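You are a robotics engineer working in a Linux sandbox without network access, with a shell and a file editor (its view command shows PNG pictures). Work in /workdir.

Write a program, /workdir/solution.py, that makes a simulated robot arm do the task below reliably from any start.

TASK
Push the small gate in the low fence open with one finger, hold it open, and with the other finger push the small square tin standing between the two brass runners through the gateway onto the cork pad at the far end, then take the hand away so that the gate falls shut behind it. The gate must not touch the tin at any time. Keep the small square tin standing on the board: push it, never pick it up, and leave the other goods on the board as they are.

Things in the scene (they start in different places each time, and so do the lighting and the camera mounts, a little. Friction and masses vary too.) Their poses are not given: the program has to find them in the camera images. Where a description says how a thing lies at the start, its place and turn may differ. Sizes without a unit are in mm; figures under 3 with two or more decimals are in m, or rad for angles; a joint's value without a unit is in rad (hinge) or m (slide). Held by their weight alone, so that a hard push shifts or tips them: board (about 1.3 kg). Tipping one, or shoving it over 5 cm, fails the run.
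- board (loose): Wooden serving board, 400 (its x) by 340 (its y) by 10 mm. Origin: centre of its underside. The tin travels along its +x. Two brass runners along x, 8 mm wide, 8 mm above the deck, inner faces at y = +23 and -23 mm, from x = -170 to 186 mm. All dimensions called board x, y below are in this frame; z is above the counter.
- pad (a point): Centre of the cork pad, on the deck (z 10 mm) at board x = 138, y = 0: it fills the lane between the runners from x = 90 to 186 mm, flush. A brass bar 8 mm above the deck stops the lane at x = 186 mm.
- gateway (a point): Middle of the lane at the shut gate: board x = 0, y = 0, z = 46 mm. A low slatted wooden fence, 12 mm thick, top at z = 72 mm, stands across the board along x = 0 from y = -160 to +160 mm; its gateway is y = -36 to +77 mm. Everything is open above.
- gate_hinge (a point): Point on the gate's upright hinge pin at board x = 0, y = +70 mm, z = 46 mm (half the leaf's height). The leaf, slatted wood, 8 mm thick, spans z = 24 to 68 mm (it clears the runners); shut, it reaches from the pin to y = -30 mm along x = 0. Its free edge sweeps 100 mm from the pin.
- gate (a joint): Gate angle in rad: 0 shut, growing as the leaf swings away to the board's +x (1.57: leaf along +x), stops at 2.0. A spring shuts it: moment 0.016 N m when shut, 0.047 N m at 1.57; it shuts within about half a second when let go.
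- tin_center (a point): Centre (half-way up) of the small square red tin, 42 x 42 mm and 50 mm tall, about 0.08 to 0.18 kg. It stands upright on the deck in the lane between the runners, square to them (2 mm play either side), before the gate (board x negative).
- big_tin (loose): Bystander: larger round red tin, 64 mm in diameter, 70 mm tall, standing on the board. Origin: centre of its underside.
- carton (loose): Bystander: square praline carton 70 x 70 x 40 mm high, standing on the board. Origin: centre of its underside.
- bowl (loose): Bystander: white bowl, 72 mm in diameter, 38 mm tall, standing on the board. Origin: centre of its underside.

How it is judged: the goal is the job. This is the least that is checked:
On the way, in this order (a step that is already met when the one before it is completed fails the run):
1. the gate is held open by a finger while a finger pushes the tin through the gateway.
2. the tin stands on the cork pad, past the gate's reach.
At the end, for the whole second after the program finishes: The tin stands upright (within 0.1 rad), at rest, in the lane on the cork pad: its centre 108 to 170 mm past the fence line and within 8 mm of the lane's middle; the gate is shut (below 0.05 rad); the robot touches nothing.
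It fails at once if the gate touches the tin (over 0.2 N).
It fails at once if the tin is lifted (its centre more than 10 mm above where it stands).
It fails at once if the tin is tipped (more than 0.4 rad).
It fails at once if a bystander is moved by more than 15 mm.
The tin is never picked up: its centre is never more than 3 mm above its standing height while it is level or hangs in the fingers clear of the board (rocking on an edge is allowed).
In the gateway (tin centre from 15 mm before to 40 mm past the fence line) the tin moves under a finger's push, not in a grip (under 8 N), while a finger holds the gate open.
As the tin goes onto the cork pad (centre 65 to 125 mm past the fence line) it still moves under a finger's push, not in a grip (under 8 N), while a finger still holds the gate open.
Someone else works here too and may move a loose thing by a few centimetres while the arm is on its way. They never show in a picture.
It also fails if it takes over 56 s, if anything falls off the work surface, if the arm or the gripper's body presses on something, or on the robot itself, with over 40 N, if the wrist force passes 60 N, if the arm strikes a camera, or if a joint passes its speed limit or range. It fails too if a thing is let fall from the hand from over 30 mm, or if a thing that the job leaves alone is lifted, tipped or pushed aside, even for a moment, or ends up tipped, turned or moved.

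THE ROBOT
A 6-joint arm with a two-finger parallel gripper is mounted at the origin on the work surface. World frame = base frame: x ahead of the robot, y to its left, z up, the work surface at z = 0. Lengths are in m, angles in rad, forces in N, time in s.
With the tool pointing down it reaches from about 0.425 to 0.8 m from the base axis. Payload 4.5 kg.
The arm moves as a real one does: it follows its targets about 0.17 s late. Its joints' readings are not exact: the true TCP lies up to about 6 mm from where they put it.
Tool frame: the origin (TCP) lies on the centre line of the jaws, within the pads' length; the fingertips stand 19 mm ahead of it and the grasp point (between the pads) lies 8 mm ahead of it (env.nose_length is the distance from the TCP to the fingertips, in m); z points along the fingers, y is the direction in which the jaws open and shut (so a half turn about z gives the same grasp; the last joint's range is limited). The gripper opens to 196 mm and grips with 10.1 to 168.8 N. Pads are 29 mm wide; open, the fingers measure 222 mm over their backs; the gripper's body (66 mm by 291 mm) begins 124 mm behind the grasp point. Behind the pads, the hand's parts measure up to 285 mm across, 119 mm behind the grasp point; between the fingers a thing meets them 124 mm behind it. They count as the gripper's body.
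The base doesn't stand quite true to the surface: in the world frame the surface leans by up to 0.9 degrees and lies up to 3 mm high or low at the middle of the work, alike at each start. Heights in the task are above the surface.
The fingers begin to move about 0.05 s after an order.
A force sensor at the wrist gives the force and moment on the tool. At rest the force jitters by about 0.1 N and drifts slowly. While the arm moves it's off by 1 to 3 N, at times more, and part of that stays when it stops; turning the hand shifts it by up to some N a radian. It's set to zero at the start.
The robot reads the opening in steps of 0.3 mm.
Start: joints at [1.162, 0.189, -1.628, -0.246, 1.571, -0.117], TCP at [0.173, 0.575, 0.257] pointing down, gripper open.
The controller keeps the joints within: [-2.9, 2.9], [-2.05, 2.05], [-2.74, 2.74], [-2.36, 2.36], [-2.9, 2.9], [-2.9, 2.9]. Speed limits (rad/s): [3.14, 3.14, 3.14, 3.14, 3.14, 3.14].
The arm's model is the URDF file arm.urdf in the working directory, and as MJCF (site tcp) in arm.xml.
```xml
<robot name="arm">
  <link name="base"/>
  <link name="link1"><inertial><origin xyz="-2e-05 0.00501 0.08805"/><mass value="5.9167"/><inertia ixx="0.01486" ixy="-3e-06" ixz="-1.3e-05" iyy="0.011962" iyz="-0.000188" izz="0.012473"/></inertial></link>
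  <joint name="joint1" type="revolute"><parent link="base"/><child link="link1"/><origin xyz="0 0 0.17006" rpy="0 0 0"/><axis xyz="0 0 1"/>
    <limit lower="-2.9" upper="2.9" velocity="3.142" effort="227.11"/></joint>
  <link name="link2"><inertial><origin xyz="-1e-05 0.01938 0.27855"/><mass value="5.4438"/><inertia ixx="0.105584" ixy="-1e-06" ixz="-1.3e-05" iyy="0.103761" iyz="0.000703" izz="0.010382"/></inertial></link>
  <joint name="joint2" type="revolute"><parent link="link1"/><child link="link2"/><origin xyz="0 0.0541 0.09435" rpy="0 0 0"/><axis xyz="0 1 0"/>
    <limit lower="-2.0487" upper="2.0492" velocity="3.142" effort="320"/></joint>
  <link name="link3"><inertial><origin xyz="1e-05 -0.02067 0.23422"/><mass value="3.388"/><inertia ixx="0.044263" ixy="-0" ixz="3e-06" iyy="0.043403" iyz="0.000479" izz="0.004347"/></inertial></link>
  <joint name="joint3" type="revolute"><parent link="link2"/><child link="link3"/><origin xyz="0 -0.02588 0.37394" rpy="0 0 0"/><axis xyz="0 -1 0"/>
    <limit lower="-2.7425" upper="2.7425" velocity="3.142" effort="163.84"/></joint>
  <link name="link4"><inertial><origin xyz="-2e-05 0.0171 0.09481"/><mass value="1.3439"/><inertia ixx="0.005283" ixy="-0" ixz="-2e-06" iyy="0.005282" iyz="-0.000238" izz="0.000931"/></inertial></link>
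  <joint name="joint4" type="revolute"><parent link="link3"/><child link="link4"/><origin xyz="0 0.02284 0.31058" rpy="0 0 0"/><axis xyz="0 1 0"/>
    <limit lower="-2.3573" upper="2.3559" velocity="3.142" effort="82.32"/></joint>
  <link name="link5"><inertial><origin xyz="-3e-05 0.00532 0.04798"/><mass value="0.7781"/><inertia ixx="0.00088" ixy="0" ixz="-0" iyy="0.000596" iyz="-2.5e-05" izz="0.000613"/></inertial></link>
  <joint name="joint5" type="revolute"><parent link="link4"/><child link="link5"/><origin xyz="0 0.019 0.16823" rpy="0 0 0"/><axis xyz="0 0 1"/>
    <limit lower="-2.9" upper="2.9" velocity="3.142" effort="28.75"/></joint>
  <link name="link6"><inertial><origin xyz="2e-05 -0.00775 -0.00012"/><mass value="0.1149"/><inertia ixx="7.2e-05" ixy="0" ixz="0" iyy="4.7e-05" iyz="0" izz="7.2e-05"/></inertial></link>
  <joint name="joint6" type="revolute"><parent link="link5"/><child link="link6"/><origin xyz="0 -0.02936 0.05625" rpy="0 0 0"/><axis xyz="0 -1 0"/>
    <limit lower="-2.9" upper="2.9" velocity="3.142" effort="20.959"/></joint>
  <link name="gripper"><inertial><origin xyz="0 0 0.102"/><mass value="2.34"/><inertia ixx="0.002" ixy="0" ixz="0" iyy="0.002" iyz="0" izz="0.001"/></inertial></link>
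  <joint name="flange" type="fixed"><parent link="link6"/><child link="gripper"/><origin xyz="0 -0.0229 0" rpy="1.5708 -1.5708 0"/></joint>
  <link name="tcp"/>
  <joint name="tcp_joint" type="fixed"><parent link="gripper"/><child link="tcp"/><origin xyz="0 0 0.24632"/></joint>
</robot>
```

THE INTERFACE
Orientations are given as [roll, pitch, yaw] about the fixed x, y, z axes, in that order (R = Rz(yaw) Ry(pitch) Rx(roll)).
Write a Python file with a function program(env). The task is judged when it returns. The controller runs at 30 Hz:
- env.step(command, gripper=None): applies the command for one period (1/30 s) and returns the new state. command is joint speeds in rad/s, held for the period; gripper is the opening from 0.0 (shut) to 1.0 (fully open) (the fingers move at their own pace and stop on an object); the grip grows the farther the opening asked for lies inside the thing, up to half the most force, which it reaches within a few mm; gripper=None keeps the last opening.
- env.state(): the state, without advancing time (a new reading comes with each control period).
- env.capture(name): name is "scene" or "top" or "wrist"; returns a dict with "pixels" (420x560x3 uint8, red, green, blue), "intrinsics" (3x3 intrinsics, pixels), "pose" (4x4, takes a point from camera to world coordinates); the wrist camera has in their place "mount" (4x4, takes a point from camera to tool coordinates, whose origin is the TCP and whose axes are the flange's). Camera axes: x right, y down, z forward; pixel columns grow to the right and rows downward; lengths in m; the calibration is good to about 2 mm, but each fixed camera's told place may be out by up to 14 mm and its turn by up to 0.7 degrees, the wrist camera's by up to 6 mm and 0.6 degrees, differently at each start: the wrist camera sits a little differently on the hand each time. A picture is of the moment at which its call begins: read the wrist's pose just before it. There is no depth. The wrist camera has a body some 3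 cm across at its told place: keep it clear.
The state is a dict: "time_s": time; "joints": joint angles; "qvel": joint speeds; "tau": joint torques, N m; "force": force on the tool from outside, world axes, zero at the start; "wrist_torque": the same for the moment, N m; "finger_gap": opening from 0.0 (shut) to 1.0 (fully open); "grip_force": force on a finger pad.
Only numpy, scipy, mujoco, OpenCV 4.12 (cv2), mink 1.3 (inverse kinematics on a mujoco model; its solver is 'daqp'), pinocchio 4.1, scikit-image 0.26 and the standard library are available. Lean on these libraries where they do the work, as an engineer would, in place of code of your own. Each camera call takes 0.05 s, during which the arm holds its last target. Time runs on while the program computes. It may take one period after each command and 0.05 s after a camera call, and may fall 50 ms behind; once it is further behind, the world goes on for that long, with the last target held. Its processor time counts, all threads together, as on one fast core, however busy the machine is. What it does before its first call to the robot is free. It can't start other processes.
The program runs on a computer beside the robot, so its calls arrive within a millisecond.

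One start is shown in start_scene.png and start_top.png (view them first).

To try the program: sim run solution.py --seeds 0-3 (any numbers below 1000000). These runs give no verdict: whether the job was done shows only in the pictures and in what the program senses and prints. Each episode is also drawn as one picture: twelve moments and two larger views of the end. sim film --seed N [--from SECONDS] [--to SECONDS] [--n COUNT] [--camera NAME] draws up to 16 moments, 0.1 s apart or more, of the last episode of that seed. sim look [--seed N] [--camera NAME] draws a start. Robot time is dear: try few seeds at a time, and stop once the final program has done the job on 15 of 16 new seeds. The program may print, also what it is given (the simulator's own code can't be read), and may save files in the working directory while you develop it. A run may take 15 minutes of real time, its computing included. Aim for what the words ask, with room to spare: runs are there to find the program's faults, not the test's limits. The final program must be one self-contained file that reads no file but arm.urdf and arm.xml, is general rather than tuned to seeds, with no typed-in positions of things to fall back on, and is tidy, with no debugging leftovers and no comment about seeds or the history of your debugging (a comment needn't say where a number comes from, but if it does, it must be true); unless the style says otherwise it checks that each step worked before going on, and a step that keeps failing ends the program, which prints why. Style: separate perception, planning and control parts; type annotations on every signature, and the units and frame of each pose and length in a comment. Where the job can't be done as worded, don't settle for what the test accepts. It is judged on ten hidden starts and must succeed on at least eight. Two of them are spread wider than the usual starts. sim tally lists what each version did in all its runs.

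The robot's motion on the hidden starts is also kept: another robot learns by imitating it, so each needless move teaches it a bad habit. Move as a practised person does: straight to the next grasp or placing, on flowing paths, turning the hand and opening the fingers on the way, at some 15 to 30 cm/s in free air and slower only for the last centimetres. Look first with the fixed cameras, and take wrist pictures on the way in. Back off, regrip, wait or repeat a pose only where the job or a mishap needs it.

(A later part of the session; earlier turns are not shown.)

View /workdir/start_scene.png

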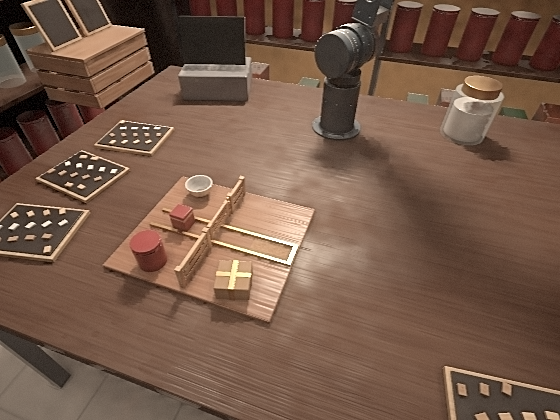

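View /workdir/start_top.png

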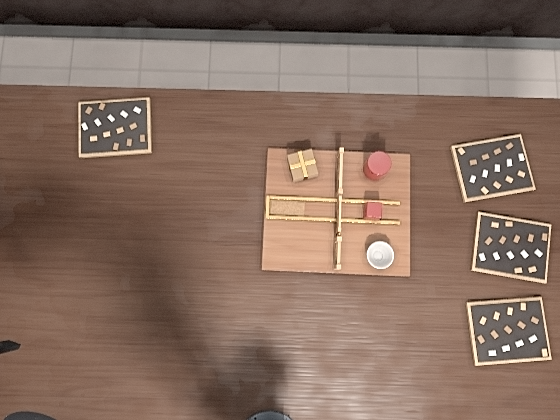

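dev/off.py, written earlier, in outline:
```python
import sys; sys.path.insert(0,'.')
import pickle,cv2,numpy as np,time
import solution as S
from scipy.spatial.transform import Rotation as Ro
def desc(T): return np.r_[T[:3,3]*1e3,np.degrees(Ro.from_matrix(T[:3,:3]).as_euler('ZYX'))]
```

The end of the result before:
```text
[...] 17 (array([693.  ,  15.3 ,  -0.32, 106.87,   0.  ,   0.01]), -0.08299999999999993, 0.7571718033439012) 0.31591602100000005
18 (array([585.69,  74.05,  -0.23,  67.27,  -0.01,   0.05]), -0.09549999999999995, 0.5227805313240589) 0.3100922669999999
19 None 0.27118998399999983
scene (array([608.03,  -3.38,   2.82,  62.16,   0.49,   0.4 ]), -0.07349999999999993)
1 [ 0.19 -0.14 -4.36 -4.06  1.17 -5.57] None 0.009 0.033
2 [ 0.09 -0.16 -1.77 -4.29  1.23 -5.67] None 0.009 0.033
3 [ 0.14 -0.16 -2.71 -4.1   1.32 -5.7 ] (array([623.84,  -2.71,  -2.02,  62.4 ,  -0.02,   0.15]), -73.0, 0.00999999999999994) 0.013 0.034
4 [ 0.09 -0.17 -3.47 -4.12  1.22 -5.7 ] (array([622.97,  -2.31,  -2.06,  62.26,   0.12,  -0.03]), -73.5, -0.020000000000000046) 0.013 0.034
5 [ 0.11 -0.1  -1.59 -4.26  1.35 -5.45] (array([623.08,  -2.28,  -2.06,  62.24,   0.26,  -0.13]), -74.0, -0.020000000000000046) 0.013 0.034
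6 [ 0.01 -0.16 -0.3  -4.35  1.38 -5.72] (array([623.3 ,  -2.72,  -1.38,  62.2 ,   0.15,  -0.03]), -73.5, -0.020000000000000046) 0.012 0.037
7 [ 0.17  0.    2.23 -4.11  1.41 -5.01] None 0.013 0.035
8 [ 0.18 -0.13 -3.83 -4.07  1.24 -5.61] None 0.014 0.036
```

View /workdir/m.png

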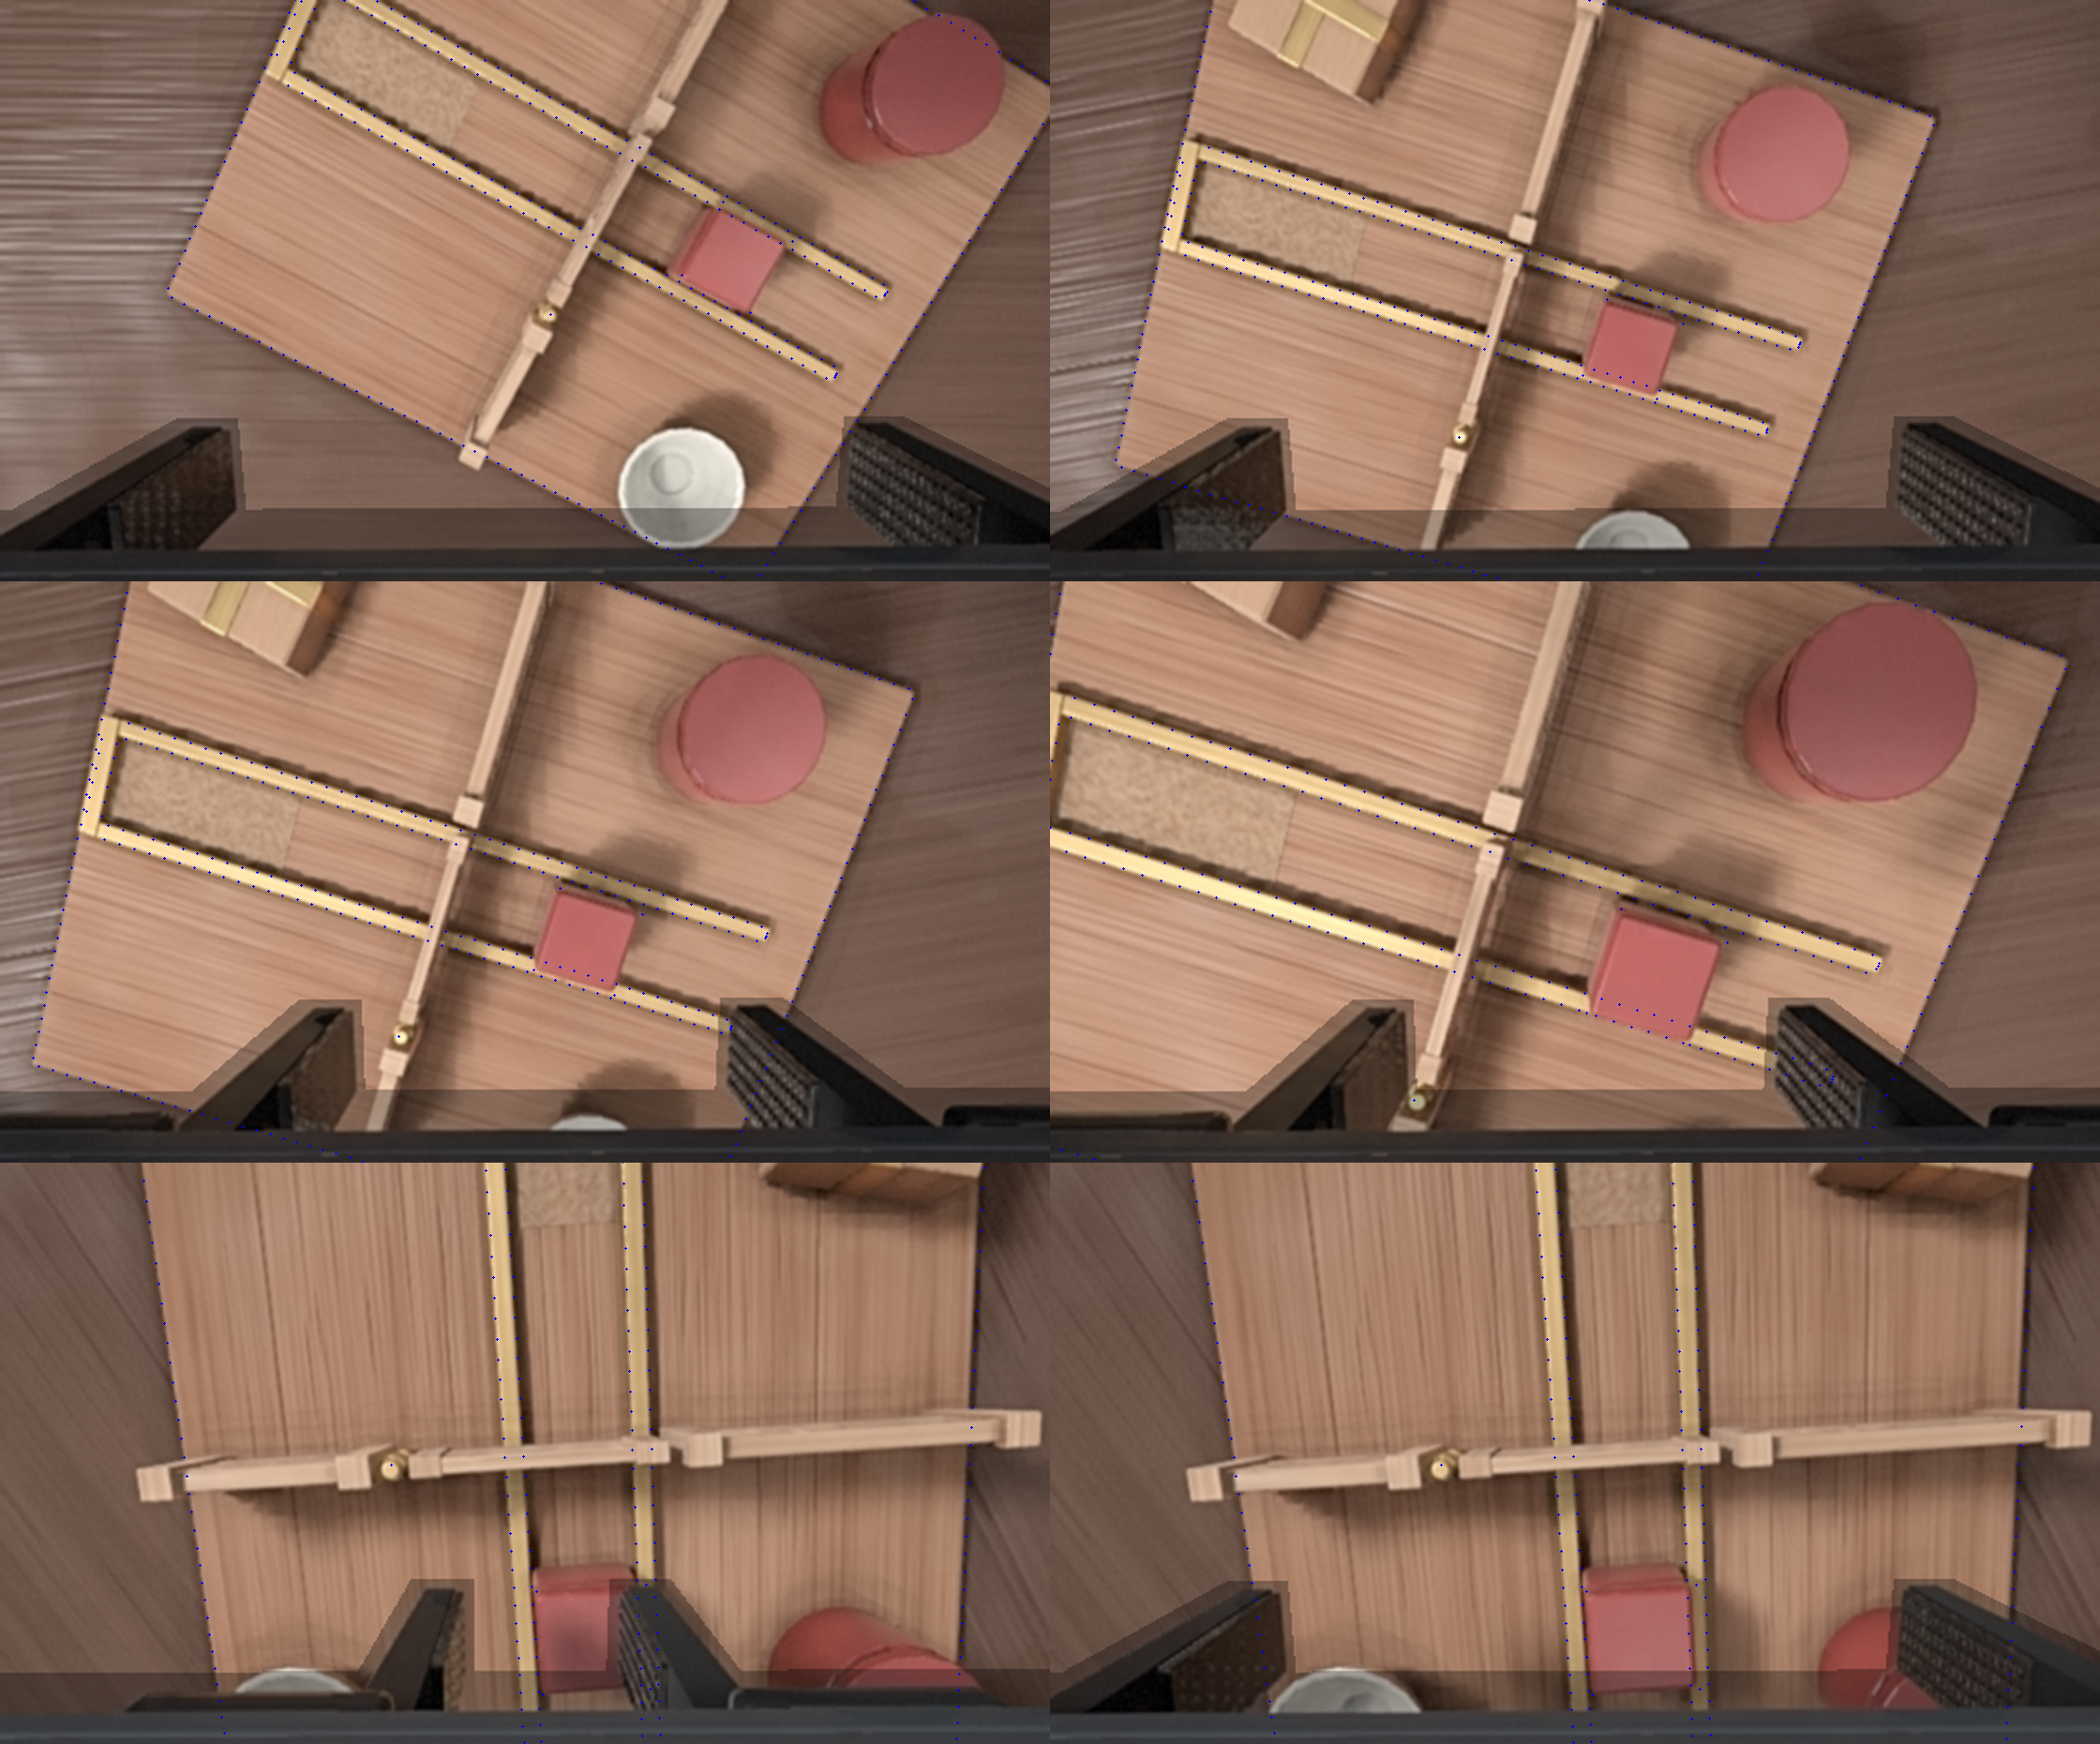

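```bash
cd /workdir; cat > dev/off2.py <<'E'
import sys; sys.path.insert(0,'dev')
from off import *
out,log=pickle.load(open('data/probe.pkl','rb')); top=out[0]; ims=[]
for i in (14,18,19,12):
    v=S.make_view(cv2.imread(f'pics/look_{i}.png')[...,::-1],top['intrinsics'],top['pose'])
    b=S.search_board(v,S.planar(.6,0,0),.35,np.radians(range(0,180,4))); b=S.search_board(v,b,.02,np.radians(range(-4,5)))
    f=S.fit_board(v,b,.001); print(desc(b),f is not None and desc(f),S.locate_tin(v,b))
    if f is not None:b=f
    p=v.project(v.camera_T(b),np.array([[0,0,0.]]))[0].astype(int)
    crop=lambda im: im[(p[1]-90)*4:(p[1]+90)*4,(p[0]-100)*4:(p[0]+100)*4]
    r,g,bl=cv2.split(v.rgb); red=(r-2*g+bl)/(r+g+bl+30)
    ims.append(np.vstack([crop(draw(v,b,S.locate_tin(v,b)[0],4)),crop(cv2.resize(cv2.cvtColor(np.clip(red*1000,0,255).astype(np.uint8),cv2.COLOR_GRAY2BGR),None,fx=4,fy=4))]))
cv2.imwrite('m.png',cv2.resize(np.hstack(ims),None,fx=.62,fy=.62,interpolation=cv2.INTER_AREA))
E
python dev/off2.py
```

View /workdir/m.png

```text
[497.82 -26.66   0.    81.     0.     0.  ] [499.05 -25.06  -0.48  81.24  -0.01   0.04] (-0.060499999999999915, 0.3293593229447626)
[586.89  74.32   0.    67.     0.     0.  ] [585.69  74.05  -0.23  67.27  -0.01   0.05] (-0.09599999999999995, 0.5187038081550954)
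[520.28 -39.16   0.   153.     0.     0.  ] False (0.026000000000000162, -1.0108523846295425)
[ 628.07 -124.95    0.     64.      0.      0.  ] [ 636.24 -113.28   -0.32   64.18   -0.02    0.02] (-0.07249999999999993, 0.6658593196496551)
```

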